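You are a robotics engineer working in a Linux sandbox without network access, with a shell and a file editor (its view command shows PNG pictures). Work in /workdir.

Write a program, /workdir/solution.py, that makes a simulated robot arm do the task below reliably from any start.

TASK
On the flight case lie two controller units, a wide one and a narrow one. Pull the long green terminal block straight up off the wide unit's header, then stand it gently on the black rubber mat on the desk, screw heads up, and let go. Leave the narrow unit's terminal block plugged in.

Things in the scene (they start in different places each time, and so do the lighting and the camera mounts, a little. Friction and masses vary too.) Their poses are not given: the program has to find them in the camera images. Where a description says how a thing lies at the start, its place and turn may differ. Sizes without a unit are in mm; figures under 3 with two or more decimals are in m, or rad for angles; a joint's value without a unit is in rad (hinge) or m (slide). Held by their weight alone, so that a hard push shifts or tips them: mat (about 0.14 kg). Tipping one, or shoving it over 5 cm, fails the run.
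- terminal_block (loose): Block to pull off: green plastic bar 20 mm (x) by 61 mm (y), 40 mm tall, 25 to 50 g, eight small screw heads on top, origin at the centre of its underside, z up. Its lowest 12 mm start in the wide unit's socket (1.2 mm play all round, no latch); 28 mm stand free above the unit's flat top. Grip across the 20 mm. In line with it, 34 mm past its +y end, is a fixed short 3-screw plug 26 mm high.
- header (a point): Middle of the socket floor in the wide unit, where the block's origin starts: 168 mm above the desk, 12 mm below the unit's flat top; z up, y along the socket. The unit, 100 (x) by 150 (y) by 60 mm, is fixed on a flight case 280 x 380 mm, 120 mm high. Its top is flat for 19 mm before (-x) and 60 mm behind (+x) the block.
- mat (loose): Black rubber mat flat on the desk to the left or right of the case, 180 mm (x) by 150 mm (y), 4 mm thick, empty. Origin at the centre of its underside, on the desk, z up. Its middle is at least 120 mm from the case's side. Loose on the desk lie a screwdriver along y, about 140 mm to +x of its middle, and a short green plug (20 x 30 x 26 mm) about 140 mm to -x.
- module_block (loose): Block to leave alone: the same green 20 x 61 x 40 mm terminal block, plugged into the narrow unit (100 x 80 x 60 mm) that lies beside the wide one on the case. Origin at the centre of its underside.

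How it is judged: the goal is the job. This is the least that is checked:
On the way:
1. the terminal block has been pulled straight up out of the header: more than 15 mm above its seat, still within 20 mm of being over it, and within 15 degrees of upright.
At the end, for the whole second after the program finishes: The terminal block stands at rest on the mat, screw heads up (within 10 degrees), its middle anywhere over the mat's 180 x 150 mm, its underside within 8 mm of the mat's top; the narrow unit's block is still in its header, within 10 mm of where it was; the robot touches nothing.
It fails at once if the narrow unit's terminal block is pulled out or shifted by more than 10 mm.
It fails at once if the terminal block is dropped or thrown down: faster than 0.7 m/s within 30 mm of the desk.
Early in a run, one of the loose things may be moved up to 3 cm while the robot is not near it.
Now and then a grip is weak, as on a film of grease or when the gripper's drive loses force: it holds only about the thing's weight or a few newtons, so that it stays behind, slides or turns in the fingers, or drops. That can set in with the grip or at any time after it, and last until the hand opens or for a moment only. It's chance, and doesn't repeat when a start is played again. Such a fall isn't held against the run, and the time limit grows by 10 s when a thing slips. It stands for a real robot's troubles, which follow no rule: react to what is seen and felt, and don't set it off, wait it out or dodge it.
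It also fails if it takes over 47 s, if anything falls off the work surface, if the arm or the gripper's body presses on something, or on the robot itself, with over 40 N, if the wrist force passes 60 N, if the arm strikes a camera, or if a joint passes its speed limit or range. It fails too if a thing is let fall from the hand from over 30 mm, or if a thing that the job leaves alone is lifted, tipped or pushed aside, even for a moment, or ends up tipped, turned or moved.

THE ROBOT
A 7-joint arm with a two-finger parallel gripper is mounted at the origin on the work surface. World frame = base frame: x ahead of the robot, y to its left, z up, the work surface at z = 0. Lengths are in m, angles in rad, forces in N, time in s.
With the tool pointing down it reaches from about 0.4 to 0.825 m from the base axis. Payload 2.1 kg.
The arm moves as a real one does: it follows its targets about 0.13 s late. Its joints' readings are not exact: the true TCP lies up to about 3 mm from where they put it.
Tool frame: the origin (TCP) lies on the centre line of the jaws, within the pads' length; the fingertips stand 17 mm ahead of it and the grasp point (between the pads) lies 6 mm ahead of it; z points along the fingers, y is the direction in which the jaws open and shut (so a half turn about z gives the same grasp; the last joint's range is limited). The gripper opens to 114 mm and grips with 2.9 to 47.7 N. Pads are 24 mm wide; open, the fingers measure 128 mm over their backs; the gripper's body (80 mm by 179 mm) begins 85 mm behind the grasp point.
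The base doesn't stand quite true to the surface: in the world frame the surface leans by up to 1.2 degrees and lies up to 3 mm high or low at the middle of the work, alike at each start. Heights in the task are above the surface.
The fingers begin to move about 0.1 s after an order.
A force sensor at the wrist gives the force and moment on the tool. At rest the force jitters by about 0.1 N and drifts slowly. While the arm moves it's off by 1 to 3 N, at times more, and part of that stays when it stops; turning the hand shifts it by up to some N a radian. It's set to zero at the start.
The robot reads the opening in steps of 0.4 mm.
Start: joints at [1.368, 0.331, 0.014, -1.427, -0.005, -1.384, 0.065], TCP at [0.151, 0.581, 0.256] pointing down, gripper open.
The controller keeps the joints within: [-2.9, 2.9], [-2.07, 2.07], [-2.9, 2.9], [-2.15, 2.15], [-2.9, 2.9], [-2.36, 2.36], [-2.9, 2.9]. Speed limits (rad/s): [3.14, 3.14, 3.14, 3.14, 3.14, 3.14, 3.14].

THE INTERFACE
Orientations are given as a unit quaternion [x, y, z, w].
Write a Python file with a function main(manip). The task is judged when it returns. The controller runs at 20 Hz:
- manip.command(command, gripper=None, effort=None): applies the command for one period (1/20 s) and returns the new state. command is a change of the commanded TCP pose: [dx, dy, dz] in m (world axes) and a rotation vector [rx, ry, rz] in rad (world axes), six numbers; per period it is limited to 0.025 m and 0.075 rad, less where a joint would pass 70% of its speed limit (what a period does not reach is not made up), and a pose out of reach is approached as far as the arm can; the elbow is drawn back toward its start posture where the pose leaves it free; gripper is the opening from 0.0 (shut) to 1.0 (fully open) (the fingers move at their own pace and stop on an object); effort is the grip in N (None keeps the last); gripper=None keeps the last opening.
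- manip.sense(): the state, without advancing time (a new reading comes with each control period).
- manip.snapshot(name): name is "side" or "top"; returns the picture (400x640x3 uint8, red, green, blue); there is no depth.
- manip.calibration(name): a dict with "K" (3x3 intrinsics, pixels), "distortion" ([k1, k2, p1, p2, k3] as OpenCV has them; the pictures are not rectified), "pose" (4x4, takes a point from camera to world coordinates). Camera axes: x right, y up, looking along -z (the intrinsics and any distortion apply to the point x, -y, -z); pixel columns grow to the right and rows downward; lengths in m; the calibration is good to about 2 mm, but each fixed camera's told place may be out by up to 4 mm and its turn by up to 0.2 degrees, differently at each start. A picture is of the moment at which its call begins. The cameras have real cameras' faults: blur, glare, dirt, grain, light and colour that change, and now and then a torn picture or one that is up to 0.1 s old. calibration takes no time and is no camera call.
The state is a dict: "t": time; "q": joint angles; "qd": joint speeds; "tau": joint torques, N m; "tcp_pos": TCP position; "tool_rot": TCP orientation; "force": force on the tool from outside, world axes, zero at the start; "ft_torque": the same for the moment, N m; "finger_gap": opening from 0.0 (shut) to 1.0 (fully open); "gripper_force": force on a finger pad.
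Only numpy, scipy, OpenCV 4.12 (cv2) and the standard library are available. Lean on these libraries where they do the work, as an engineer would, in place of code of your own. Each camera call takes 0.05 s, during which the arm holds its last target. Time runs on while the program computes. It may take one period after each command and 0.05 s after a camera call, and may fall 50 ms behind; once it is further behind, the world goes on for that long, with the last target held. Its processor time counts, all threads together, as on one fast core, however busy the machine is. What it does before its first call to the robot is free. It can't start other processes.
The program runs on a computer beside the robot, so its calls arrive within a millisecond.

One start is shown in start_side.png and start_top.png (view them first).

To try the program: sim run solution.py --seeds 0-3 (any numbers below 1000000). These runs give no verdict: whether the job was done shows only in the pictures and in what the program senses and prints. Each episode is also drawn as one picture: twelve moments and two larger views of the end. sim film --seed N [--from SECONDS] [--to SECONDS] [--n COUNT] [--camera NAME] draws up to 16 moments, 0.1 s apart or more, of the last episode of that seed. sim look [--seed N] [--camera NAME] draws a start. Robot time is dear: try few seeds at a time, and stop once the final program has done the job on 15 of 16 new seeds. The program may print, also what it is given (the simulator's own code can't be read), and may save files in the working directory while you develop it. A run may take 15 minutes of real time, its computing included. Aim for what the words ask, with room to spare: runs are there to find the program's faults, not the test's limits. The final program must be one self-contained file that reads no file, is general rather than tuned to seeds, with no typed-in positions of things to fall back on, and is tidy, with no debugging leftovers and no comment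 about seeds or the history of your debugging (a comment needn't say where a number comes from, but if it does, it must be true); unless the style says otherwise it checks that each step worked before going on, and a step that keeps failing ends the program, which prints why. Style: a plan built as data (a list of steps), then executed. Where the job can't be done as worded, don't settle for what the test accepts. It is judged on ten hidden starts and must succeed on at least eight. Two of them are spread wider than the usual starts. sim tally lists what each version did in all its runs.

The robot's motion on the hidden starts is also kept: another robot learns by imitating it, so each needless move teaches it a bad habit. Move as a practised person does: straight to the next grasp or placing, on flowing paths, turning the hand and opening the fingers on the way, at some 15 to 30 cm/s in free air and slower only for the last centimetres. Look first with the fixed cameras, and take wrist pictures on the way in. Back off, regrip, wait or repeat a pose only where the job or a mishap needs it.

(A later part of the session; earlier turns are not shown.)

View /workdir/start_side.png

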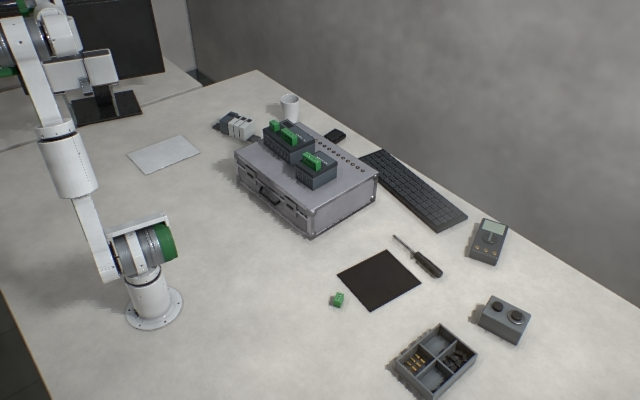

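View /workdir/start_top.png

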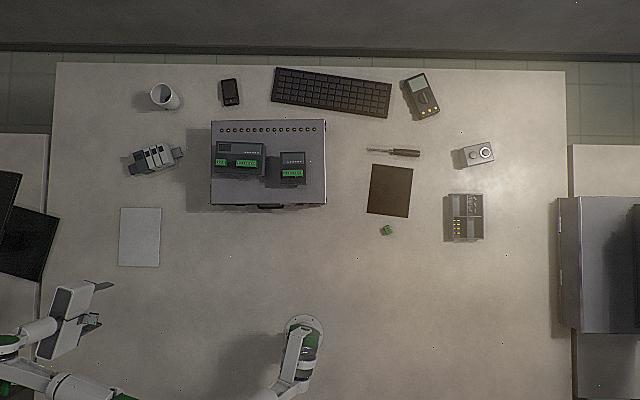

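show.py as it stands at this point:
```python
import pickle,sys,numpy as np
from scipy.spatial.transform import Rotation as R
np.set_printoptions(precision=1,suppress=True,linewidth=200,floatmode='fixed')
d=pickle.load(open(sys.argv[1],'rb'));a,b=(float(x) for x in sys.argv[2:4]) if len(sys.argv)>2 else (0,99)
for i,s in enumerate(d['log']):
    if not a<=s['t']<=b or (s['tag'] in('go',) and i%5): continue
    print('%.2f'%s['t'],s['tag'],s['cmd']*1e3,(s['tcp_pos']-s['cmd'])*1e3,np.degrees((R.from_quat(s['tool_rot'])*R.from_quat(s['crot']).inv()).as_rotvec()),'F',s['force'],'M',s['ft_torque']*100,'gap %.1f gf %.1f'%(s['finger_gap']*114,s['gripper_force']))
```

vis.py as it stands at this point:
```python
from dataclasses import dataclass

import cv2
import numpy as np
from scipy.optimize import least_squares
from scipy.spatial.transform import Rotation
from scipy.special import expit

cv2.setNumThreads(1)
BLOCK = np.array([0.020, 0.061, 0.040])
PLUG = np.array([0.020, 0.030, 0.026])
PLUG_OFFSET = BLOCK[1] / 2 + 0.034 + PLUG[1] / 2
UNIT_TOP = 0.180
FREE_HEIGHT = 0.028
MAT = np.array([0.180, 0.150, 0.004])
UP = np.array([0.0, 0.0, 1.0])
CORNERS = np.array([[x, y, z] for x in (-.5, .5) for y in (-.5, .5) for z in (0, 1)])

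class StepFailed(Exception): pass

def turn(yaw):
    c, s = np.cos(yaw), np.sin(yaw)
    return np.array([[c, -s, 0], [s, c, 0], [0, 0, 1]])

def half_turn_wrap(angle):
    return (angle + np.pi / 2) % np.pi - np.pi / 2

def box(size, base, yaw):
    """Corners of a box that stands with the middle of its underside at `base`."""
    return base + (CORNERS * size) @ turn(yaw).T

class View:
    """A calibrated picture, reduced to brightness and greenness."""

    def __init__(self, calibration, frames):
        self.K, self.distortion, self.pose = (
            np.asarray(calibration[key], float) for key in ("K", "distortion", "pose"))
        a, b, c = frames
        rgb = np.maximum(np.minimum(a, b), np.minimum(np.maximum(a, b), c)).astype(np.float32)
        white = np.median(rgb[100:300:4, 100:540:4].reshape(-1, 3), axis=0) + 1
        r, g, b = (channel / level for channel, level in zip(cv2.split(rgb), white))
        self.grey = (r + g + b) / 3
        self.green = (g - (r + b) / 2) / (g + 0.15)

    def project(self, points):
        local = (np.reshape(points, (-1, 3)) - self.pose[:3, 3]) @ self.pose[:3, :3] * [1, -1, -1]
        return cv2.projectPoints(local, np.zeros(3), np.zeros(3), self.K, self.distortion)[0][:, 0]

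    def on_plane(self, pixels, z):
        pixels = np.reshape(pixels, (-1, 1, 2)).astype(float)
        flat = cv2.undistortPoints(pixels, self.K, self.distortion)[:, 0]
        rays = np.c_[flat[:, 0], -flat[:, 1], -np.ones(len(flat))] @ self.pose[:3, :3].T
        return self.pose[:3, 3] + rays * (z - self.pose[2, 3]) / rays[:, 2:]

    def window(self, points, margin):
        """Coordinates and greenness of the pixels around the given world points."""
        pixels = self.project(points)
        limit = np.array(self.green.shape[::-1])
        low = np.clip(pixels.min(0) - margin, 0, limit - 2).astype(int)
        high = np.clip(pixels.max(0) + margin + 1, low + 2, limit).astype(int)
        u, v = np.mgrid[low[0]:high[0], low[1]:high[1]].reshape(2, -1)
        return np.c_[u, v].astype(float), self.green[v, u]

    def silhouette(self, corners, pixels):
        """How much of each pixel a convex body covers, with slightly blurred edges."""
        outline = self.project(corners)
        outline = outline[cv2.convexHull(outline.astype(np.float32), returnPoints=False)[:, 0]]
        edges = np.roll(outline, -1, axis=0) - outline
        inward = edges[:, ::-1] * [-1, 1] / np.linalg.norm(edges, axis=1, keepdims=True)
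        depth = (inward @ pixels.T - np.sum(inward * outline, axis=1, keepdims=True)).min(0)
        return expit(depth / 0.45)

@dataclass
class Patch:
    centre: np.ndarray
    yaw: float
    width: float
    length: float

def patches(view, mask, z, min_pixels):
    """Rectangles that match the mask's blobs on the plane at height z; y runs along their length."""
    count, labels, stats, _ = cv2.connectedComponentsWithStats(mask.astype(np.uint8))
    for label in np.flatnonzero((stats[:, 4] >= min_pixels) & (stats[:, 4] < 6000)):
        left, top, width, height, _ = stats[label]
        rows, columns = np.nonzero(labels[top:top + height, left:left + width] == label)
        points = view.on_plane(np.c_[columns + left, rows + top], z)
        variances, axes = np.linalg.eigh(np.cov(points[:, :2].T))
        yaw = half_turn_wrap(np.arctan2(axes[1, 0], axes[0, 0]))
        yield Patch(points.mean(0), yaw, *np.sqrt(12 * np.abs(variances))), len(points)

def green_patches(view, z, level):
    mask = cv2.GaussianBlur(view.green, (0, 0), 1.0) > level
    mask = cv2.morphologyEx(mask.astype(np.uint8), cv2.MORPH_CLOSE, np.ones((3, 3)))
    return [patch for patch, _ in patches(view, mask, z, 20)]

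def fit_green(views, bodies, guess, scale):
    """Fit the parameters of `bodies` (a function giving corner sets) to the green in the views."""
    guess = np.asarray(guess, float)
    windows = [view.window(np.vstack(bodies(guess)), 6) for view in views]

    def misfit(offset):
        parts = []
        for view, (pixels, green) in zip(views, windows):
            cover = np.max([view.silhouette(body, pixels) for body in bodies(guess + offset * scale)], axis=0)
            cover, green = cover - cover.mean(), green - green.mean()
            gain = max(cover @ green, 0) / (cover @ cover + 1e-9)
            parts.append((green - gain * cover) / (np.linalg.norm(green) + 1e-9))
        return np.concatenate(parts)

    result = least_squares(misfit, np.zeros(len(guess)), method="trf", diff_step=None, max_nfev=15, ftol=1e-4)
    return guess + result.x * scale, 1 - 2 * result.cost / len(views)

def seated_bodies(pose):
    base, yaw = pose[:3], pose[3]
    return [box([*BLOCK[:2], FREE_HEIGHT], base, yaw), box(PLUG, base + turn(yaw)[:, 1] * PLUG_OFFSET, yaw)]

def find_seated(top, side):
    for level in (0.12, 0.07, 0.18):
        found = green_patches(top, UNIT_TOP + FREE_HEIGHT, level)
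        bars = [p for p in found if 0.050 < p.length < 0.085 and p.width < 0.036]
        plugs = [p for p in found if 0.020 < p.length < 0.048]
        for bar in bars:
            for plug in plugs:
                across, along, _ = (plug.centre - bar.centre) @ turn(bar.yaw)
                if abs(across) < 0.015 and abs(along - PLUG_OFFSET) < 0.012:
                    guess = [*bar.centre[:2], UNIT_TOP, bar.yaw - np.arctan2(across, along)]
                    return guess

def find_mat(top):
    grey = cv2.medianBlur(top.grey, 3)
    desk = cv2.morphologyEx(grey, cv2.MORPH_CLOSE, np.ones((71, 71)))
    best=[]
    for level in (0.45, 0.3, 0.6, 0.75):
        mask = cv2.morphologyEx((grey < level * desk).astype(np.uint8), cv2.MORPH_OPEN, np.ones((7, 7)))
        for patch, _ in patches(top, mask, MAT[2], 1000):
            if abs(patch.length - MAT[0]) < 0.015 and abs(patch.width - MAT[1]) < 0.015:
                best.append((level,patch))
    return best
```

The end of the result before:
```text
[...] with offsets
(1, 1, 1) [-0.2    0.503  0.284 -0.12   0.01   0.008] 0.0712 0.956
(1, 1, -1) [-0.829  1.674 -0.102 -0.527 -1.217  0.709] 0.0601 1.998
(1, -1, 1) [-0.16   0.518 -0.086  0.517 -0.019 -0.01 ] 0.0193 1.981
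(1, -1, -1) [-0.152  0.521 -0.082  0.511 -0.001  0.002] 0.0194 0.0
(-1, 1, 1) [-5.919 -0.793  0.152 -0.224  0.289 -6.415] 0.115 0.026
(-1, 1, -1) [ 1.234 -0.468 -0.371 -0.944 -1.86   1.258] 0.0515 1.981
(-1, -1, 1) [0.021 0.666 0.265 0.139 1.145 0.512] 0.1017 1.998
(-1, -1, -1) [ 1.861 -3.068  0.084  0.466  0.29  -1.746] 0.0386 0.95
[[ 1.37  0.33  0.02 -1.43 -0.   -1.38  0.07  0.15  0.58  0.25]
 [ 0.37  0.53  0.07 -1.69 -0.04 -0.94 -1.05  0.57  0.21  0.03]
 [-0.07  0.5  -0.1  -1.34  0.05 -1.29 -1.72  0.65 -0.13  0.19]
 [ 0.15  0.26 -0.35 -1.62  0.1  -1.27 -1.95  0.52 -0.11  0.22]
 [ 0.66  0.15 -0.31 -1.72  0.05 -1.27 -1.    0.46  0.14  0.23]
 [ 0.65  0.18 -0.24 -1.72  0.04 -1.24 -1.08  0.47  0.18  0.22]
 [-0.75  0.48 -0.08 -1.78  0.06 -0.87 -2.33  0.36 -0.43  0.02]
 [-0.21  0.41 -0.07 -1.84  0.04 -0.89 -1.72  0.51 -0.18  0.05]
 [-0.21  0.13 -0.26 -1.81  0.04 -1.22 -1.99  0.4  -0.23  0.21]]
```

```bash
cd /workdir; cat > solution.py <<'E'
"""Pull the long terminal block off the wide unit and stand it on the rubber mat.

The fixed cameras locate the block and the mat, a list of steps is built from that, and the
steps are executed and checked one by one. After a mishap the block is located anew and a new
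list is built from how it lies.

Positions are in the desk frame (z = 0 on the desk). A hand pose is [x, y, z, yaw, lean]: the
grasp point, the heading of the jaw axis, and the hand's turn about that axis away from
pointing down.
"""
from collections import Counter, namedtuple
from dataclasses import dataclass

import cv2
import numpy as np
from scipy.optimize import least_squares
from scipy.spatial.transform import Rotation
from scipy.special import expit

cv2.setNumThreads(1)

# The things
BLOCK = np.array([0.020, 0.061, 0.040])
PLUG = np.array([0.020, 0.030, 0.026])
PLUG_OFFSET = BLOCK[1] / 2 + 0.034 + PLUG[1] / 2
MAT = np.array([0.180, 0.150, 0.004])
CASE_TOP = 0.120
SOCKET_FLOOR = 0.168
UNIT_TOP = 0.180

# The robot
PERIOD = 0.05
START_TCP = np.array([0.151, 0.581, 0.256])
TCP_TO_GRASP = 0.006
GRASP_TO_TIP = 0.011
FULL_OPENING = 0.114
INNER_RADIUS = 0.45
WRIST_TWIST = np.radians(150)
# How the base stands on the desk, measured by touching with the fingertips.
DESK_ORIGIN = np.array([0.0, 0.0, -0.0076])
DESK_AXES = Rotation.from_rotvec([0.0114, -0.0122, 0.0]).as_matrix()

# The motion
SPEED = 0.28
ACCELERATION = 0.6
CORNER_ACCELERATION = 1.0
POSE_METRIC = np.array([1, 1, 1, 0.25, 0.3])
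TRAVEL_HEIGHT = 0.276
JAW_MARGIN = 0.028
LIGHT_GRIP = 3.0
FIRM_GRIP = 25.0
TOUCH_FORCE = 3.0
BLOCKED_FORCE = 15.0
MAX_FAILURES = 4

UP = np.array([0.0, 0.0, 1.0])
RISE = np.array([0.0, 0.0, 1.0, 0.0, 0.0])
CORNERS = np.array([[x, y, z] for x in (-.5, .5) for y in (-.5, .5) for z in (0, 1)])
HAND_DOWN = np.array([[0.0, 1.0, 0.0], [1.0, 0.0, 0.0], [0.0, 0.0, -1.0]])


class StepFailed(Exception):
    """A step's check did not hold; the message says why."""


def turn(yaw, lean=0.0):
    return Rotation.from_euler("xz", [lean, yaw]).as_matrix()


def wrap_half_turn(angle):
    return (angle + np.pi / 2) % np.pi - np.pi / 2


def box(size, base, yaw):
    """Corners of a box that stands with the middle of its underside at `base`."""
    return base + (CORNERS * size) @ turn(yaw).T


# ---------------------------------------------------------------- vision

Patch = namedtuple("Patch", "centre yaw width length")


class View:
    """Three frames of one camera, reduced to maps of brightness and greenness."""

    def __init__(self, calibration, frames):
        self.K = np.asarray(calibration["K"], float)
        self.distortion = np.asarray(calibration["distortion"], float)
        pose = np.asarray(calibration["pose"], float)
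        self.axes = DESK_AXES.T @ pose[:3, :3] * [1, -1, -1]
        self.origin = DESK_AXES.T @ (pose[:3, 3] - DESK_ORIGIN)
        a, b, c = frames
        median = np.maximum(np.minimum(a, b), np.minimum(np.maximum(a, b), c)).astype(np.float32)
        desk_colour = np.median(median[100:300:4, 100:540:4].reshape(-1, 3), axis=0) + 1
        red, green, blue = (channel / level for channel, level in zip(cv2.split(median), desk_colour))
        self.grey = (red + green + blue) / 3
        self.green = (green - (red + blue) / 2) / (green + 0.15)
        self.ignored = np.zeros(self.green.shape, bool)

    def project(self, points):
        local = (np.reshape(points, (-1, 3)) - self.origin) @ self.axes
        return cv2.projectPoints(local, np.zeros(3), np.zeros(3), self.K, self.distortion)[0][:, 0]

    def on_plane(self, pixels, z):
        pixels = np.reshape(pixels, (-1, 1, 2)).astype(float)
        flat = cv2.undistortPoints(pixels, self.K, self.distortion)[:, 0]
        rays = np.c_[flat, np.ones(len(flat))] @ self.axes.T
        return self.origin + rays * (z - self.origin[2]) / rays[:, 2:]

    def patches(self, mask, z, min_pixels):
        """Rectangles matching the mask's blobs on the plane at height z, with y along their length."""
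        _, labels, stats, _ = cv2.connectedComponentsWithStats(mask.astype(np.uint8))
        for label in np.flatnonzero((stats[:, 4] >= min_pixels) & (stats[:, 4] < 6000)):
            left, top, width, height, _ = stats[label]
            rows, columns = np.nonzero(labels[top:top + height, left:left + width] == label)
            points = self.on_plane(np.c_[columns + left, rows + top], z)
            variances, axes = np.linalg.eigh(np.cov(points[:, :2].T))
            yaw = wrap_half_turn(np.arctan2(axes[1, 0], axes[0, 0]))
            yield Patch(points.mean(0), yaw, *np.sqrt(12 * np.abs(variances)))

    def green_mask(self, level=0.12):
        mask = (cv2.GaussianBlur(self.green, (0, 0), 1.0) > level) & ~self.ignored
        return cv2.morphologyEx(mask.astype(np.uint8), cv2.MORPH_CLOSE, np.ones((3, 3)))

    def silhouette(self, corners, pixels):
        """How much of each pixel a convex body covers, with slightly blurred edges."""
        outline = self.project(corners)
        outline = outline[cv2.convexHull(outline.astype(np.float32), returnPoints=False)[:, 0]]
        edges = np.roll(outline, -1, axis=0) - outline
        inward = edges[:, ::-1] * [-1, 1] / np.linalg.norm(edges, axis=1, keepdims=True)
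        depth = (inward @ pixels.T - np.sum(inward * outline, axis=1, keepdims=True)).min(0)
        return expit(depth / 0.45)

    def fit(self, bodies, guess):
        """Match green `bodies(x, y, yaw)` to the picture; returns the pose and a score up to 1."""
        outline = self.project(np.vstack(bodies(*guess)))
        limit = np.array(self.green.shape[::-1])
        low = np.clip(outline.min(0) - 7, 0, limit - 2).astype(int)
        high = np.clip(outline.max(0) + 8, low + 2, limit).astype(int)
        pixels = np.mgrid[low[0]:high[0], low[1]:high[1]].reshape(2, -1).T
        pixels = pixels[~self.ignored[pixels[:, 1], pixels[:, 0]]]
        if len(pixels) < 50:
            return guess, 0.0
        green = self.green[pixels[:, 1], pixels[:, 0]].astype(float)
        green = (green - green.mean()) / (np.sqrt(len(green)) * max(green.std(), 0.02))
        reach = np.array([0.018, 0.018, 0.6])

        def misfit(shift):
            cover = np.max([self.silhouette(body, pixels) for body in bodies(*guess + shift * reach)], axis=0)
            cover -= cover.mean()
            return green - cover * max(cover @ green, 0) / (cover @ cover + 1e-9)

        result = least_squares(misfit, np.zeros(3), bounds=(-1, 1), max_nfev=12, ftol=1e-3)
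        return guess + result.x * reach, green @ green - 2 * result.cost


def fit_both(top, side, bodies, guess):
    """The top camera's fit, averaged with the side camera's where that one sees well."""
    pose, score = top.fit(bodies, np.asarray(guess, float))
    side_pose, side_score = side.fit(bodies, pose)
    if side_score > 0.7:
        pose = np.r_[0.6 * pose[:2] + 0.4 * side_pose[:2], pose[2]]
    return pose, score, side_score


def seated_bodies(x, y, yaw):
    """What shows of the plugged-in block, and the short plug in line with it."""
    base = np.array([x, y, UNIT_TOP])
    free_part = BLOCK - UP * (UNIT_TOP - SOCKET_FLOOR)
    return [box(free_part, base, yaw), box(PLUG, base + turn(yaw)[:, 1] * PLUG_OFFSET, yaw)]


def find_seated_block(top, side):
    """[x, y, yaw] of the long block that has the short plug past its +y end, or None."""
    for level in (0.12, 0.07, 0.18):
        patches = list(top.patches(top.green_mask(level), SOCKET_FLOOR + BLOCK[2], 20))
        bars = [p for p in patches if 0.050 < p.length < 0.085 and p.width < 0.036]
        plugs = [p for p in patches if 0.020 < p.length < 0.050]
        for bar in bars:
            for plug in plugs:
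                across, along, _ = (plug.centre - bar.centre) @ turn(bar.yaw)
                if abs(across) < 0.015 and abs(along - PLUG_OFFSET) < 0.012:
                    guess = [*bar.centre[:2], bar.yaw - np.arctan2(across, along)]
                    pose, score, side_score = fit_both(top, side, seated_bodies, guess)
                    if score + side_score > 0.5:
                        return pose
    return None


def find_mat(top, near, within):
    """The middle of the mat's top: the dark rectangle closest to the mat in size, or None."""
    grey = cv2.medianBlur(top.grey, 3)
    desk = cv2.morphologyEx(grey, cv2.MORPH_CLOSE, np.ones((71, 71)))
    best, least_error = None, 0.025
    for level in (0.3, 0.45, 0.6, 0.75, 0.85):
        dark = cv2.morphologyEx((grey < level * desk).astype(np.uint8), cv2.MORPH_OPEN, np.ones((7, 7)))
        for patch in top.patches(dark, MAT[2], 1000):
            error = abs(patch.length - MAT[0]) + abs(patch.width - MAT[1])
            if error < least_error and np.all(np.abs(patch.centre[:2] - near[:2]) < within):
                best, least_error = patch.centre, error
    return best


# ---------------------------------------------------------------- motion

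def rounded_path(waypoints, blends):
    """Evenly spaced poses along the waypoints, and the distance travelled to each.

    Each corner is cut by a parabola that starts and ends at the distances given in `blends`.
    """
    points = np.array(waypoints) * POSE_METRIC
    legs = np.linalg.norm(np.diff(points, axis=0), axis=1) + 1e-9
    t = np.linspace(0, 1, 40)[:, None]
    curve = [points[:1]]
    for i, (before, after) in enumerate(blends, start=1):
        a = min(before / legs[i - 1], 1.0 if i == 1 else 0.5) * (points[i - 1] - points[i])
        b = min(after / legs[i], 1.0 if i == len(blends) else 0.5) * (points[i + 1] - points[i])
        curve.append(points[i] + (1 - t) ** 2 * a + t ** 2 * b)
    curve = np.vstack(curve + [points[-1:]])
    along = np.r_[0, np.cumsum(np.linalg.norm(np.diff(curve, axis=0), axis=1))]
    distance = np.linspace(0, along[-1] + 1e-6, int(along[-1] / 0.001) + 4)
    return resample(curve, along, distance) / POSE_METRIC, distance


def resample(rows, at, wanted):
    return np.column_stack([np.interp(wanted, at, column) for column in rows.T])


def trajectory(waypoints, blends, slow_start=(), slow_end=()):
    """One pose per period along a rounded path; the slow zones are (length, speed) pairs."""
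    poses, distance = rounded_path(waypoints, blends)
    step = distance[1]
    bend = np.gradient(np.gradient(poses * POSE_METRIC, step, axis=0), step, axis=0)
    speed = np.minimum(SPEED, np.sqrt(CORNER_ACCELERATION / (np.linalg.norm(bend, axis=1) + 1e-6)))
    for zones, from_there in ((slow_start, distance), (slow_end, distance[::-1])):
        for length, limit in zones:
            speed = np.where(from_there < length, np.minimum(speed, limit), speed)
    speed[[0, -1]] = 0
    gain = 2 * ACCELERATION * distance
    forward = np.minimum.accumulate(speed ** 2 - gain) + gain
    backward = np.minimum.accumulate((speed ** 2 + gain)[::-1])[::-1] - gain
    speed = np.sqrt(np.maximum(np.minimum(forward, backward), 0))
    time = np.r_[0, np.cumsum(2 * step / (speed[1:] + speed[:-1]))]
    return resample(poses, time, np.arange(PERIOD, time[-1] + PERIOD, PERIOD))


def route(start, goal, height):
    """Waypoints and blends that rise to `height`, cross clear of the base, and come straight down."""
    waypoints, blends = [start], []
    if start[2] < height - 0.035:
        waypoints.append(np.r_[start[:2], height, start[3:]])
        rise = np.clip(height - start[2] - 0.04, 0.015, 0.12)
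        blends.append((rise, max(rise, 0.08)))
    above = np.r_[goal[:2], max(height, goal[2]), goal[3:]]
    middle = (waypoints[-1] + above) / 2
    radii = [np.linalg.norm(pose[:2]) for pose in (start, middle, goal)]
    if radii[1] < min(INNER_RADIUS, min(radii[0], radii[2]) - 0.02):
        middle[:2] *= (INNER_RADIUS + 0.04) / radii[1]
        waypoints.append(middle)
        blends.append((np.inf, np.inf))
    if goal[2] < height:
        waypoints.append(above)
        drop = np.clip(height - goal[2] - 0.035, 0.015, 0.16)
        blends.append((max(drop, 0.08), drop))
    return waypoints + [goal], blends


def yaw_range(position):
    """The jaw headings that the last joint allows with the hand at this position."""
    untwisted = np.arctan2(position[1], position[0]) - np.pi / 2
    return untwisted - WRIST_TWIST, untwisted + WRIST_TWIST


def nearest_yaw(yaw, position, current):
    """Of the headings half a turn apart, the allowed one that takes the least turning."""
    low, high = yaw_range(position)
    options = wrap_half_turn(yaw) + np.pi * np.arange(-2, 3)
    return min(options[(options >= low) & (options <= high)], key=lambda option: abs(option - current))


class Robot:
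    """The arm, the hand and the cameras, in desk coordinates."""

    def __init__(self, manip):
        self.manip = manip
        self.state = manip.sense()
        self.opening, self.effort = FULL_OPENING, LIGHT_GRIP
        # The arm starts sagging a little under its first target, the stated start pose.
        self.tcp = np.array(self.state["tcp_pos"])
        if np.linalg.norm(self.tcp - START_TCP) < 0.01:
            self.tcp = START_TCP
        jaw = Rotation.from_quat(self.state["tool_rot"]).as_matrix()[:, 1]
        yaw = np.arctan2(jaw[1], jaw[0])
        self.rotation = turn(yaw) @ HAND_DOWN
        self.pose = np.r_[self.grasp_point(self.tcp, self.rotation), yaw, 0.0]

    @staticmethod
    def grasp_point(tcp, rotation):
        return DESK_AXES.T @ (tcp + TCP_TO_GRASP * rotation[:, 2] - DESK_ORIGIN)

    @property
    def position(self):
        return self.grasp_point(self.state["tcp_pos"], Rotation.from_quat(self.state["tool_rot"]).as_matrix())

    @property
    def force(self):
        return DESK_AXES.T @ self.state["force"]

    @property
    def gap(self):
        return self.state["finger_gap"] * FULL_OPENING

    def step(self, pose=None):
        """Run one control period towards `pose`, or at the last pose."""
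        if pose is not None:
            self.pose = np.array(pose)
        rotation = DESK_AXES @ turn(*self.pose[3:]) @ HAND_DOWN
        tcp = DESK_ORIGIN + DESK_AXES @ self.pose[:3] - TCP_TO_GRASP * rotation[:, 2]
        change = np.r_[tcp - self.tcp, Rotation.from_matrix(rotation @ self.rotation.T).as_rotvec()]
        self.state = self.manip.command(change, gripper=self.opening / FULL_OPENING, effort=self.effort)
        self.tcp, self.rotation = tcp, rotation

    def stop(self):
        """Stay where the hand is now, which also takes the load off whatever it touches."""
        self.step(np.r_[self.position, self.pose[3:]])

    def follow(self, poses):
        """Step through the poses, stopping if the hand runs into something."""
        free = self.force
        for pose in poses:
            self.step(pose)
            if np.linalg.norm(self.force - free) > BLOCKED_FORCE:
                self.stop()
                raise StepFailed("the hand ran into something")

    def look(self, *names):
        frames = [[self.manip.snapshot(name) for name in names] for _ in range(3)]
        self.state = self.manip.sense()
        return [View(self.manip.calibration(name), taken) for name, taken in zip(names, zip(*frames))]


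# ---------------------------------------------------------------- the steps

@dataclass
class Transfer:
    """One pick and place. The position in `place` is relative to the middle of the mat's top."""
    grasp: np.ndarray
    width: float
    place: np.ndarray


class Job:
    def __init__(self, robot):
        self.robot = robot
        self.seat = self.mat = None

    def survey(self):
        top, side = self.robot.look("top", "side")
        self.seat = find_seated_block(top, side)
        if self.seat is None:
            raise StepFailed("no long green block in line with a short plug is in sight")
        self.mat = find_mat(top, self.seat, within=(0.3, 0.85))
        if self.mat is None:
            raise StepFailed("the mat is not in sight")

    def reach(self, transfer):
        robot = self.robot
        robot.opening, robot.effort = transfer.width + JAW_MARGIN, LIGHT_GRIP
        robot.follow(trajectory(*route(robot.pose, transfer.grasp, TRAVEL_HEIGHT), slow_end=[(0.015, 0.06)]))

    def grip(self, transfer):
        """Close lightly, give way until the jaws are centred on the block, then squeeze."""
        robot = self.robot
        robot.opening = 0.0
        robot.step()
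        mat = find_mat(*robot.look("top"), self.mat, within=0.06)
        if mat is not None:
            self.mat = mat
        free = robot.force
        for _ in range(20):
            gap = robot.gap
            robot.step()
            if gap - robot.gap < 0.0025 and robot.gap < transfer.width + JAW_MARGIN / 2:
                break
        if robot.gap < BLOCK[0] - 0.004:
            raise StepFailed("the fingers closed on nothing")
        jaw = turn(robot.pose[3])[:, 0]
        for _ in range(6):
            push = (robot.force - free) @ jaw
            if abs(push) < 2.0:
                break
            give = (robot.position - robot.pose[:3]) @ jaw + 0.0004 * np.clip(push, -5, 5)
            robot.step(robot.pose + np.r_[jaw * give, 0, 0])
        robot.effort = FIRM_GRIP
        robot.step()

    def carry(self, transfer):
        """Lift straight up, cross to the mat and lower the block until the mat bears it."""
        robot = self.robot
        rest = transfer.place + np.r_[self.mat, 0, 0]
        overshoot = 0.008
        path = route(robot.pose, rest - RISE * overshoot, TRAVEL_HEIGHT)
        slow_end = [(overshoot + 0.025, 0.05), (overshoot + 0.004, 0.02)]
        loads = []
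        for pose in trajectory(*path, slow_start=[(0.015, 0.06)], slow_end=slow_end):
            robot.step(pose)
            if robot.gap < BLOCK[0] - 0.004:
                raise StepFailed("the block slipped out of the fingers")
            loads.append(robot.force)
            load = robot.force - np.median(loads, axis=0)
            left = robot.position - rest[:3]
            landing = np.linalg.norm(left[:2]) < 0.015 and left[2] < 0.035
            if landing and (load[2] > BLOCKED_FORCE or load[2] > TOUCH_FORCE and left[2] < 0.003):
                break
            if landing and load[2] > TOUCH_FORCE:
                # The block has slid or turned in the fingers: a light grip lets the mat right it.
                robot.effort = LIGHT_GRIP
            if np.linalg.norm(load) > 2 * BLOCKED_FORCE:
                robot.stop()
                raise StepFailed("the block caught on something")
        robot.stop()

    def let_go(self, transfer):
        robot = self.robot
        held = robot.gap
        robot.opening = held + JAW_MARGIN
        for _ in range(20):
            robot.step()
            if robot.gap > held + 0.010:
                break
        else:
            raise StepFailed("the fingers did not open")
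        robot.follow(trajectory([robot.pose, robot.pose + RISE * 0.08], []))


Step = namedtuple("Step", "name action arguments", defaults=[()])


def main(manip):
    job = Job(Robot(manip))
    job.survey()
    x, y, yaw = job.seat
    yaw = nearest_yaw(yaw, job.seat, job.robot.pose[3])
    t = Transfer(np.array([x, y, 0.196, yaw, 0]), 0.02, np.array([0, 0, 0.028, np.clip(yaw, *yaw_range(job.mat)), 0]))
    for f in (job.reach, job.grip, job.carry, job.let_go):
        f(t)
E
cat > wrap.py <<'E'

# ---- test wrapper
_main = main
class Spy:
    def __init__(s,m): s.m=m; s.log=[]; s.pics=[]
    def __getattr__(s,k): return getattr(s.m,k)
    def snapshot(s,n):
        im=s.m.snapshot(n); s.pics.append((n,s.m.sense()['t'],im)); return im
    def command(s,c,gripper=None,effort=None):
        st=s.m.command(c,gripper=gripper,effort=effort); s.log.append(dict(st,c=c,g=gripper,e=effort)); return st
def main(manip):
    import pickle,traceback
    spy=Spy(manip)
    try: _main(spy)
    except Exception as e: traceback.print_exc(); print('EXC',repr(e))
    key='%05d'%(abs(manip.calibration('top')['pose'][1,3])*1e6%1e5)
    L=spy.log
    F=np.array([s['force'] for s in L]); held=[s for s in L if s['e']>20 and s['g']==0]
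    print('key',key,'t %.1f'%manip.sense()['t'],'maxF',np.abs(F).max(0).round(1),'minGF %.1f'%min([s['gripper_force'] for s in held[3:]]+[99]),'q7 %.2f'%min(s['q'][6] for s in L),'light steps',sum(s['e']<20 and s['g']==0 for s in L))
    pickle.dump(dict(log=L,pics=spy.pics,cal={n:manip.calibration(n) for n in('top','side')}),open('/workdir/data/r_%s.pkl'%key,'wb'))
E
cat > show.py <<'E'
import pickle,sys,numpy as np
np.set_printoptions(precision=1,suppress=True,linewidth=200,floatmode='fixed')
d=pickle.load(open('data/r_%s.pkl'%sys.argv[1],'rb'));a,b=(float(x) for x in sys.argv[2:4]);k=int(sys.argv[4]) if len(sys.argv)>4 else 1
for s in d['log'][::k]:
    if a<=s['t']<=b: print('%.2f'%s['t'],s['tcp_pos']*1e3,'v%3.0f'%(np.linalg.norm(s['c'][:3])*2e4),'F',s['force'],'gap %.1f gf %.1f g %.0f e %.0f'%(s['finger_gap']*114,s['gripper_force'],s['g']*114,s['e']))
E
cat solution.py wrap.py > test.py; sim run test.py --seeds 0-7 | grep -v drawn
```

```text
seed 0: ran (5.45 s, 0.05 s of it while the program computed)
  peaks (forces smoothed over 0.04 s; joint_speed as a share of its limit): {'wrist_N': 3.81, 'joint_speed': 0.21}
  printed:
    Traceback (most recent call last):
      File "/workdir/test.py", line 461, in main
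        try: _main(spy)
             ~~~~~^^^^^
      File "/workdir/test.py", line 447, in main
        f(t)
        ~^^^
      File "/workdir/test.py", line 409, in carry
        raise StepFailed("the block slipped out of the fingers")
    program.StepFailed: the block slipped out of the fingers
    EXC StepFailed('the block slipped out of the fingers')
    key 65668 t 4.2 maxF [2.2 2.3 3.7] minGF 0.0 q7 -1.01 light steps 5
seed 1: ran (11.01 s, 0.06 s of it while the program computed)
  peaks (forces smoothed over 0.04 s; joint_speed as a share of its limit): {'wrist_N': 4.77, 'joint_speed': 0.26}
  printed:
    key 56110 t 9.7 maxF [7.2 3.7 4.6] minGF 24.9 q7 -1.98 light steps 11
seed 2: ran (9.9 s, 0.05 s of it while the program computed)
  peaks (forces smoothed over 0.04 s; joint_speed as a share of its limit): {'wrist_N': 9.38, 'joint_speed': 0.2}
  printed:
    key 38236 t 8.6 maxF [ 4.1  2.9 10.2] minGF 25.0 q7 -1.77 light steps 8
seed 3: ran (11.45 s)
  peaks (forces smoothed over 0.04 s; joint_speed as a share of its limit): {'wrist_N': 10.37, 'joint_speed': 0.29}
  printed:
    key 55173 t 10.2 maxF [ 5.2  3.8 11.7] minGF 25.0 q7 -2.06 light steps 5
seed 4: ran (10.0 s, 0.05 s of it while the program computed)
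  peaks (forces smoothed over 0.04 s; joint_speed as a share of its limit): {'wrist_N': 13.15, 'joint_speed': 0.23}
  printed:
    key 68971 t 8.7 maxF [ 6.3  2.6 13. ] minGF 24.9 q7 -2.17 light steps 5
seed 5: ran (11.95 s)
  peaks (forces smoothed over 0.04 s; joint_speed as a share of its limit): {'wrist_N': 9.53, 'joint_speed': 0.25}
  printed:
    key 43516 t 10.7 maxF [ 6.3  3.5 10.7] minGF 14.7 q7 -2.28 light steps 5
seed 6: ran (9.65 s, 0.05 s of it while the program computed)
  peaks (forces smoothed over 0.04 s; joint_speed as a share of its limit): {'wrist_N': 6.3, 'joint_speed': 0.22}
  printed:
    key 70025 t 8.3 maxF [3.5 2.8 7.6] minGF 25.0 q7 -1.78 light steps 5
seed 7: ran (12.21 s, 0.06 s of it while the program computed)
  peaks (forces smoothed over 0.04 s; joint_speed as a share of its limit): {'wrist_N': 11.21, 'joint_speed': 0.24}
  printed:
    key 64290 t 10.9 maxF [ 4.8  3.2 13.2] minGF 24.9 q7 -2.30 light steps 7
8 run
```

```bash
cd /workdir; python3 show.py 65668 2.6 5; echo; python3 show.py 68971 2.5 4.6;echo;  python3 show.py 68971 6.3 8.2; echo; python3 show.py 43516 4.5 10 2; ls pics
```

```text
2.60 [445.5 150.4 264.8] v182 F [-0.3 -1.5  0.4] gap 47.9 gf 0.0 g 48 e 3
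2.65 [450.5 145.2 258.8] v184 F [ 1.4 -0.2  0.7] gap 47.9 gf 0.0 g 48 e 3
2.70 [452.9 141.5 251.2] v155 F [ 0.2  0.7 -1.0] gap 47.9 gf 0.0 g 48 e 3
2.75 [454.2 139.6 243.1] v125 F [ 1.2  0.8 -1.5] gap 47.9 gf 0.0 g 48 e 3
2.80 [454.7 139.1 235.5] v 95 F [ 1.2  0.1 -1.6] gap 47.9 gf 0.0 g 48 e 3
2.85 [455.0 138.8 229.0] v 67 F [ 0.6 -1.1  0.4] gap 47.9 gf 0.0 g 48 e 3
2.90 [455.0 139.1 223.5] v 60 F [ 0.7 -0.6  0.1] gap 47.9 gf 0.0 g 48 e 3
2.95 [455.0 139.7 219.0] v 60 F [0.7 0.3 0.4] gap 47.9 gf 0.0 g 48 e 3
3.00 [455.0 140.2 215.2] v 60 F [-0.5 -1.2  0.3] gap 47.9 gf 0.0 g 48 e 3
3.05 [455.0 140.7 211.6] v 58 F [ 0.2 -0.5  0.7] gap 47.9 gf 0.0 g 48 e 3
3.10 [455.0 141.1 208.3] v 30 F [0.8 1.1 0.3] gap 47.9 gf 0.0 g 48 e 3
3.15 [454.8 141.4 205.4] v 11 F [ 0.3  0.1 -0.6] gap 47.9 gf 0.0 g 48 e 3
3.20 [454.7 141.6 203.4] v  0 F [-0.2 -0.3 -0.3] gap 47.9 gf 0.0 g 0 e 3
3.40 [454.8 142.0 201.4] v  0 F [-0.1  0.0  0.2] gap 33.5 gf 0.0 g 0 e 3
3.45 [454.8 142.0 201.3] v  0 F [-0.1  0.1  0.2] gap 26.6 gf 0.0 g 0 e 3
3.50 [454.3 142.0 201.0] v  0 F [0.7 0.8 0.8] gap 20.2 gf 4.1 g 0 e 3
3.55 [453.3 141.7 201.0] v  0 F [ 0.1 -0.2  1.7] gap 20.2 gf 3.0 g 0 e 3
3.60 [453.4 141.8 201.0] v  0 F [-1.0 -0.1  3.7] gap 19.8 gf 25.0 g 0 e 25
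3.65 [453.8 141.8 201.0] v 17 F [-0.8 -0.2  3.6] gap 19.8 gf 25.0 g 0 e 25
3.70 [453.9 141.9 200.6] v 43 F [0.0 0.0 0.1] gap 20.2 gf 5.9 g 0 e 25
3.75 [454.0 142.1 200.9] v 60 F [ 0.0  0.4 -0.8] gap 20.2 gf 2.0 g 0 e 25
3.80 [454.0 142.0 201.9] v 60 F [ 0.3 -0.1 -0.1] gap 20.2 gf 1.8 g 0 e 25
3.85 [453.8 141.9 203.5] v 60 F [ 1.0  0.1 -0.6] gap 20.2 gf 1.8 g 0 e 25
3.90 [453.2 141.5 206.3] v 60 F [ 0.2 -0.3 -1.4] gap 20.2 gf 1.8 g 0 e 25
3.95 [453.3 141.4 209.7] v 76 F [-0.0  0.6 -0.9] gap 20.2 gf 1.8 g 0 e 25
4.00 [453.5 141.4 213.5] v106 F [-0.8  0.8 -0.7] gap 20.2 gf 1.8 g 0 e 25
4.05 [453.6 141.4 217.9] v136 F [ 0.3  0.1 -0.5] gap 20.2 gf 1.8 g 0 e 25
4.10 [453.7 141.4 223.3] v166 F [ 0.5 -0.5 -0.7] gap 19.8 gf 1.0 g 0 e 25
4.15 [453.9 141.4 230.0] v183 F [ 0.5 -0.9 -1.0] gap 8.0 gf 0.0 g 0 e 25

2.50 [450.7 185.8 268.5] v177 F [ 1.0 -1.9 -0.6] gap 47.9 gf 0.0 g 48 e 3
2.55 [456.6 179.9 264.2] v184 F [ 0.1 -1.0  0.4] gap 47.9 gf 0.0 g 48 e 3
2.60 [461.2 175.7 257.8] v178 F [ 0.3 -0.8  0.6] gap 47.9 gf 0.0 g 48 e 3
2.65 [463.6 172.1 250.0] v149 F [ 0.7 -0.9  1.6] gap 47.9 gf 0.0 g 48 e 3
2.70 [464.9 170.2 242.0] v119 F [ 1.2 -1.0 -0.7] gap 47.9 gf 0.0 g 48 e 3
2.75 [465.3 169.7 234.6] v 89 F [ 0.2 -0.1  0.3] gap 47.9 gf 0.0 g 48 e 3
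2.80 [465.5 169.6 228.3] v 63 F [-0.4 -0.5 -0.4] gap 47.9 gf 0.0 g 48 e 3
2.85 [465.5 170.0 223.0] v 60 F [ 0.8  0.3 -0.5] gap 47.9 gf 0.0 g 48 e 3
2.90 [465.4 170.6 218.6] v 60 F [0.7 0.7 0.9] gap 47.9 gf 0.0 g 48 e 3
2.95 [465.4 171.1 214.8] v 60 F [0.4 1.5 0.2] gap 47.9 gf 0.0 g 48 e 3
3.00 [465.3 171.4 211.4] v 54 F [ 0.5  0.8 -0.5] gap 47.9 gf 0.0 g 48 e 3
3.05 [465.2 171.8 208.1] v 24 F [ 0.4 -0.2 -1.3] gap 47.9 gf 0.0 g 48 e 3
3.10 [465.0 172.0 205.4] v  8 F [-0.0  0.1 -0.3] gap 47.9 gf 0.0 g 48 e 3
3.15 [464.9 172.3 203.6] v  0 F [0.5 0.4 0.3] gap 47.9 gf 0.0 g 0 e 3
3.35 [465.0 172.4 201.8] v  0 F [0.9 0.4 0.3] gap 33.5 gf 0.0 g 0 e 3
3.40 [465.1 172.3 201.7] v  0 F [1.1 0.2 0.2] gap 26.6 gf 0.0 g 0 e 3
3.45 [466.4 172.2 201.8] v  0 F [ 4.9 -0.4  0.3] gap 20.2 gf 3.9 g 0 e 3
3.50 [466.5 172.1 201.6] v  0 F [2.4 0.2 0.7] gap 20.2 gf 3.0 g 0 e 3
3.55 [466.6 172.1 201.6] v  0 F [ 2.0 -0.1  3.2] gap 20.2 gf 24.9 g 0 e 25
3.60 [466.6 172.1 201.6] v 17 F [ 2.1 -0.2  3.3] gap 20.2 gf 24.9 g 0 e 25
3.65 [466.6 172.1 201.6] v 43 F [ 2.6 -0.1  1.0] gap 20.2 gf 24.9 g 0 e 25
3.70 [466.6 172.0 201.8] v 60 F [ 3.8  0.3 -1.4] gap 20.2 gf 24.9 g 0 e 25
3.75 [466.4 171.4 202.9] v 60 F [ 5.2  0.9 -1.0] gap 20.2 gf 24.9 g 0 e 25
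3.80 [466.3 170.9 204.7] v 60 F [ 6.3  1.0 -2.3] gap 20.2 gf 25.0 g 0 e 25
3.85 [466.2 170.9 207.5] v 60 F [ 5.7  1.2 -1.6] gap 20.2 gf 25.0 g 0 e 25
3.90 [466.1 170.9 210.5] v 76 F [ 5.2  1.0 -3.0] gap 20.2 gf 25.0 g 0 e 25
3.95 [466.0 170.8 213.7] v106 F [ 5.2  1.4 -2.3] gap 20.2 gf 24.9 g 0 e 25
4.00 [458.5 170.8 216.6] v136 F [-3.4  0.1 -2.1] gap 20.2 gf 24.9 g 0 e 25
4.05 [458.8 171.6 220.9] v166 F [-0.5  0.7 -3.3] gap 20.2 gf 24.9 g 0 e 25
4.10 [461.4 173.4 228.0] v183 F [ 1.6  0.5 -3.0] gap 20.2 gf 24.9 g 0 e 25
4.15 [461.8 173.2 236.3] v171 F [-0.7 -1.3 -1.0] gap 20.2 gf 24.9 g 0 e 25
4.20 [462.0 171.9 244.5] v175 F [ 1.1 -0.6 -1.0] gap 20.2 gf 24.9 g 0 e 25
4.25 [461.8 169.2 252.3] v200 F [ 0.2  0.2 -2.4] gap 20.2 gf 24.9 g 0 e 25
4.30 [461.6 164.4 259.4] v229 F [ 1.4  0.1 -3.0] gap 20.2 gf 24.9 g 0 e 25
4.35 [461.2 157.9 265.6] v259 F [ 0.2  1.0 -1.6] gap 20.2 gf 24.9 g 0 e 25
4.40 [460.9 148.4 270.7] v279 F [0.2 0.4 0.0] gap 20.2 gf 24.9 g 0 e 25
4.45 [460.7 136.6 274.9] v280 F [-0.0 -0.9 -0.9] gap 20.2 gf 24.9 g 0 e 25
4.50 [461.2 123.8 278.8] v280 F [ 0.5  0.4 -0.2] gap 20.2 gf 24.9 g 0 e 25
4.55 [461.4 110.3 280.9] v280 F [ 0.6  1.6 -2.3] gap 20.2 gf 24.9 g 0 e 25
4.60 [460.6  96.3 281.6] v280 F [ 0.5  0.2 -1.6] gap 20.2 gf 24.9 g 0 e 25

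6.30 [ 437.2 -307.9  188.7] v253 F [-0.6 -0.5  0.0] gap 20.2 gf 24.9 g 0 e 25
6.35 [ 437.3 -311.2  177.2] v257 F [-1.7 -0.6 -0.6] gap 20.2 gf 24.9 g 0 e 25
6.40 [ 437.4 -313.7  165.1] v275 F [ 1.7 -0.6 -0.1] gap 20.2 gf 24.9 g 0 e 25
6.45 [ 437.5 -315.6  152.4] v279 F [ 0.2 -1.0 -1.6] gap 20.2 gf 24.9 g 0 e 25
6.50 [ 437.7 -316.9  139.1] v259 F [-0.0  1.3 -1.3] gap 20.2 gf 24.9 g 0 e 25
6.55 [ 437.9 -317.3  125.6] v229 F [ 2.5  0.4 -0.2] gap 20.2 gf 24.9 g 0 e 25
6.60 [ 438.0 -317.3  112.8] v199 F [ 0.3  0.7 -1.3] gap 20.2 gf 24.9 g 0 e 25
6.65 [ 438.2 -316.9  101.0] v169 F [ 0.5 -0.3 -0.7] gap 20.2 gf 24.9 g 0 e 25
6.70 [ 438.7 -316.3   90.7] v139 F [ 0.9 -0.5 -1.4] gap 20.2 gf 24.9 g 0 e 25
6.75 [ 439.2 -315.4   81.7] v109 F [-0.5  0.7 -0.5] gap 20.2 gf 24.9 g 0 e 25
6.80 [ 439.2 -315.1   74.1] v 79 F [-0.2  1.5 -2.0] gap 20.2 gf 24.9 g 0 e 25
6.85 [ 439.0 -315.2   68.0] v 54 F [ 0.4  0.5 -1.2] gap 20.2 gf 24.9 g 0 e 25
6.90 [ 438.9 -315.1   63.0] v 50 F [ 1.4  0.7 -0.5] gap 20.2 gf 24.9 g 0 e 25
6.95 [ 438.9 -315.0   59.1] v 50 F [1.3 1.0 0.4] gap 20.2 gf 24.9 g 0 e 25
7.00 [ 438.8 -315.0   55.8] v 50 F [ 1.3 -0.1 -0.3] gap 20.2 gf 24.9 g 0 e 25
7.05 [ 438.6 -315.1   52.8] v 50 F [ 0.7  0.2 -0.1] gap 20.2 gf 24.9 g 0 e 25
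7.10 [ 438.4 -315.1   49.9] v 50 F [ 0.2 -0.2 -0.8] gap 20.2 gf 24.9 g 0 e 25
7.15 [ 438.3 -315.1   47.1] v 50 F [ 0.8 -0.7 -0.7] gap 20.2 gf 24.9 g 0 e 25
7.20 [ 438.2 -315.1   44.3] v 50 F [ 0.3 -0.1 -0.7] gap 20.2 gf 24.9 g 0 e 25
7.25 [ 438.1 -315.0   41.6] v 38 F [ 0.5  0.1 -0.7] gap 20.2 gf 24.9 g 0 e 25
7.30 [ 438.0 -314.9   39.1] v 22 F [ 1.7 -0.1 -0.1] gap 20.2 gf 24.9 g 0 e 25
7.35 [ 437.9 -314.9   37.1] v 20 F [ 0.9 -0.0 -0.5] gap 20.2 gf 24.9 g 0 e 25
7.40 [ 437.9 -314.8   35.6] v 20 F [ 0.6  0.1 -0.4] gap 20.2 gf 24.9 g 0 e 25
7.45 [ 437.9 -314.9   34.4] v 20 F [ 0.3  0.1 -0.6] gap 20.2 gf 24.9 g 0 e 25
7.50 [ 437.9 -314.9   33.3] v 20 F [ 0.1 -0.0 -0.4] gap 20.2 gf 24.9 g 0 e 25
7.55 [ 438.0 -314.9   32.2] v 20 F [ 0.7  0.1 -0.1] gap 20.2 gf 24.9 g 0 e 25
7.60 [ 438.0 -314.9   31.6] v 20 F [0.6 0.3 1.0] gap 20.2 gf 24.9 g 0 e 25
7.65 [ 438.0 -314.9   31.5] v 20 F [0.7 1.0 7.9] gap 20.2 gf 24.9 g 0 e 25
7.70 [ 438.1 -314.9   31.5] v 65 F [-0.3  2.1 12.6] gap 20.2 gf 24.9 g 0 e 25
7.75 [ 438.1 -314.9   31.5] v  0 F [-0.6  2.6 13.0] gap 20.2 gf 24.9 g 48 e 25
7.80 [ 438.1 -314.9   31.5] v  0 F [-0.2  2.4 10.4] gap 20.2 gf 24.9 g 48 e 25
7.85 [ 438.8 -315.9   30.1] v  0 F [ 0.9 -0.1 -0.6] gap 22.8 gf 0.0 g 48 e 25
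7.90 [ 437.7 -315.1   29.8] v  0 F [1.3 1.0 0.6] gap 28.5 gf 0.0 g 48 e 25
7.95 [ 436.2 -314.1   29.1] v  0 F [ 0.3  1.4 -0.4] gap 34.6 gf 0.0 g 48 e 25
8.00 [ 436.0 -314.0   28.8] v 17 F [ 0.5  0.5 -0.2] gap 41.1 gf 0.0 g 48 e 25
8.05 [ 436.2 -314.2   29.3] v 43 F [ 0.8  0.1 -0.1] gap 45.7 gf 0.0 g 48 e 25
8.10 [ 436.6 -314.5   30.4] v 75 F [ 0.4 -0.6 -0.9] gap 47.2 gf 0.0 g 48 e 25
8.15 [ 437.0 -314.9   32.4] v105 F [ 0.6 -1.1  0.0] gap 47.9 gf 0.0 g 48 e 25
8.20 [ 436.7 -314.9   35.5] v135 F [ 1.2 -1.3 -0.9] gap 47.9 gf 0.0 g 48 e 25

4.55 [ 405.2 -351.5  215.4] v 60 F [-1.0 -0.9 -0.0] gap 47.9 gf 0.0 g 48 e 3
4.65 [ 406.8 -349.8  207.5] v 60 F [ 1.0  0.6 -0.5] gap 47.9 gf 0.0 g 48 e 3
4.75 [ 407.3 -349.3  200.8] v 20 F [0.1 1.1 0.2] gap 47.9 gf 0.0 g 48 e 3
4.85 [ 406.9 -349.4  196.5] v  0 F [-0.7  0.6 -0.4] gap 47.9 gf 0.0 g 0 e 3
5.10 [ 406.6 -349.9  193.6] v  0 F [0.4 0.4 0.1] gap 26.6 gf 0.0 g 0 e 3
5.20 [ 408.2 -349.9  194.0] v  0 F [ 1.4  0.3 -0.1] gap 20.2 gf 3.0 g 0 e 3
5.30 [ 408.3 -349.9  194.4] v 17 F [ 2.5 -0.6 -1.1] gap 20.2 gf 24.8 g 0 e 25
5.40 [ 408.6 -349.8  195.7] v 60 F [ 3.6 -0.4 -1.5] gap 20.2 gf 15.2 g 0 e 25
5.50 [ 408.4 -348.7  198.9] v 60 F [ 5.2 -0.7 -1.5] gap 20.2 gf 14.7 g 0 e 25
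5.60 [ 408.3 -348.6  204.7] v 75 F [ 6.3 -0.9 -1.9] gap 20.2 gf 25.0 g 0 e 25
5.70 [ 402.3 -346.8  211.3] v135 F [ 0.5  0.1 -0.9] gap 19.8 gf 25.0 g 0 e 25
5.80 [ 401.8 -350.9  222.7] v182 F [-0.1 -1.0  0.8] gap 19.8 gf 25.0 g 0 e 25
5.90 [ 403.0 -350.9  239.0] v175 F [-0.6 -0.9  0.9] gap 19.8 gf 25.0 g 0 e 25
6.00 [ 403.9 -344.4  254.1] v230 F [ 0.3 -2.0 -0.4] gap 19.8 gf 25.0 g 0 e 25
6.10 [ 408.1 -328.5  266.9] v279 F [-0.5 -0.3 -0.0] gap 19.8 gf 25.0 g 0 e 25
6.20 [ 414.6 -305.3  274.9] v280 F [-0.7 -1.3 -0.1] gap 19.8 gf 25.0 g 0 e 25
6.30 [ 420.7 -278.1  277.8] v280 F [-2.0  0.1 -1.4] gap 19.8 gf 25.0 g 0 e 25
6.40 [ 426.8 -248.9  278.6] v280 F [ 0.4  0.1 -1.3] gap 19.8 gf 25.0 g 0 e 25
6.50 [ 432.0 -221.8  279.1] v280 F [ 2.0 -1.7 -1.5] gap 19.8 gf 25.0 g 0 e 25
6.60 [ 437.6 -194.3  279.5] v280 F [ 0.3  1.0 -1.1] gap 19.8 gf 25.0 g 0 e 25
6.70 [ 443.1 -166.8  279.9] v280 F [-0.4  1.2  2.2] gap 19.8 gf 25.0 g 0 e 25
6.80 [ 448.7 -139.3  280.3] v280 F [-0.5 -1.1 -0.8] gap 19.8 gf 25.0 g 0 e 25
6.90 [ 454.2 -111.9  280.7] v280 F [ 0.8  0.1 -2.7] gap 19.8 gf 25.0 g 0 e 25
7.00 [459.8 -84.4 281.1] v280 F [ 1.8 -0.0 -0.5] gap 19.8 gf 25.0 g 0 e 25
7.10 [465.4 -57.0 281.4] v280 F [-1.3 -0.6 -0.2] gap 19.8 gf 25.0 g 0 e 25
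7.20 [469.9 -29.5 281.4] v280 F [-1.6  1.3  0.2] gap 19.8 gf 25.0 g 0 e 25
7.30 [473.4  -2.2 281.4] v280 F [-0.3 -0.7  0.5] gap 19.8 gf 25.0 g 0 e 25
7.40 [477.8  24.9 281.9] v280 F [ 0.8 -3.5  0.6] gap 19.8 gf 25.0 g 0 e 25
7.50 [483.5  52.1 282.1] v267 F [ 2.6 -0.7  0.2] gap 19.8 gf 25.0 g 0 e 25
7.60 [489.5  78.8 280.9] v241 F [ 0.2 -0.6 -0.6] gap 19.8 gf 25.0 g 0 e 25
7.70 [495.6 103.5 277.2] v232 F [ 0.6 -1.3 -0.2] gap 19.8 gf 25.0 g 0 e 25
7.80 [500.0 125.7 270.7] v211 F [1.0 0.1 0.9] gap 19.8 gf 25.0 g 0 e 25
7.90 [504.0 145.2 261.6] v213 F [ 2.3  0.5 -0.3] gap 19.8 gf 25.0 g 0 e 25
8.00 [508.1 162.4 250.2] v208 F [ 1.4  0.4 -1.5] gap 19.8 gf 25.0 g 0 e 25
8.10 [513.2 178.2 236.4] v214 F [ 0.7 -0.0 -0.2] gap 19.8 gf 25.0 g 0 e 25
8.20 [515.8 190.2 218.7] v234 F [-0.1  0.1 -0.9] gap 19.8 gf 25.0 g 0 e 25
8.30 [517.8 200.4 198.3] v244 F [0.7 1.2 0.8] gap 19.8 gf 25.0 g 0 e 25
8.40 [519.2 207.8 175.3] v267 F [ 0.1  0.4 -1.9] gap 19.8 gf 25.0 g 0 e 25
8.50 [520.5 211.8 149.9] v268 F [-0.5  0.5  0.1] gap 19.8 gf 25.0 g 0 e 25
8.60 [521.0 213.2 123.4] v208 F [0.6 2.4 0.7] gap 19.8 gf 25.0 g 0 e 25
8.70 [521.1 213.6 100.5] v148 F [ 2.6 -1.4 -1.4] gap 19.8 gf 25.0 g 0 e 25
8.80 [521.3 213.7  83.2] v 88 F [ 1.3  1.2 -0.5] gap 19.8 gf 25.0 g 0 e 25
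8.90 [521.2 213.6  71.3] v 50 F [ 0.8  0.1 -0.2] gap 19.8 gf 25.0 g 0 e 25
9.00 [521.0 213.2  63.7] v 50 F [-0.2 -0.5 -0.1] gap 19.8 gf 25.0 g 0 e 25
9.10 [520.7 213.1  57.7] v 50 F [-1.1 -0.3  0.0] gap 19.8 gf 25.0 g 0 e 25
9.20 [520.3 213.1  52.1] v 50 F [ 0.2 -0.5 -0.2] gap 19.8 gf 25.0 g 0 e 25
9.30 [520.1 213.1  46.9] v 25 F [ 0.2 -0.3 -0.2] gap 19.8 gf 25.0 g 0 e 25
9.40 [519.9 213.1  43.0] v 20 F [ 0.4  0.3 -0.9] gap 19.8 gf 25.0 g 0 e 25
9.50 [519.9 213.2  40.6] v 20 F [ 0.2 -0.6 -0.4] gap 19.8 gf 25.0 g 0 e 25
9.60 [519.9 213.2  39.4] v 20 F [0.1 0.4 7.4] gap 19.8 gf 25.0 g 0 e 25
9.70 [519.9 213.3  39.3] v  0 F [ 0.3  0.9 10.0] gap 19.8 gf 25.0 g 48 e 25
9.80 [519.5 213.3  38.4] v  0 F [ 0.3 -0.9 -0.4] gap 22.8 gf 0.0 g 48 e 25
9.90 [517.5 212.0  38.4] v  0 F [-0.2  0.2  0.2] gap 34.6 gf 0.0 g 48 e 25
10.00 [517.9 212.2  38.4] v 43 F [ 0.1 -0.1  0.2] gap 45.7 gf 0.0 g 48 e 25
film_22_0.png
film_22_1.png
film_27_2.png
film_27_3.png
film_27_4.png
film_27_5.png
film_27_6.png
film_35_0.png
film_35_1.png
film_35_2.png
film_35_3.png
film_35_4.png
film_35_5.png
film_35_6.png
film_35_7.png
```

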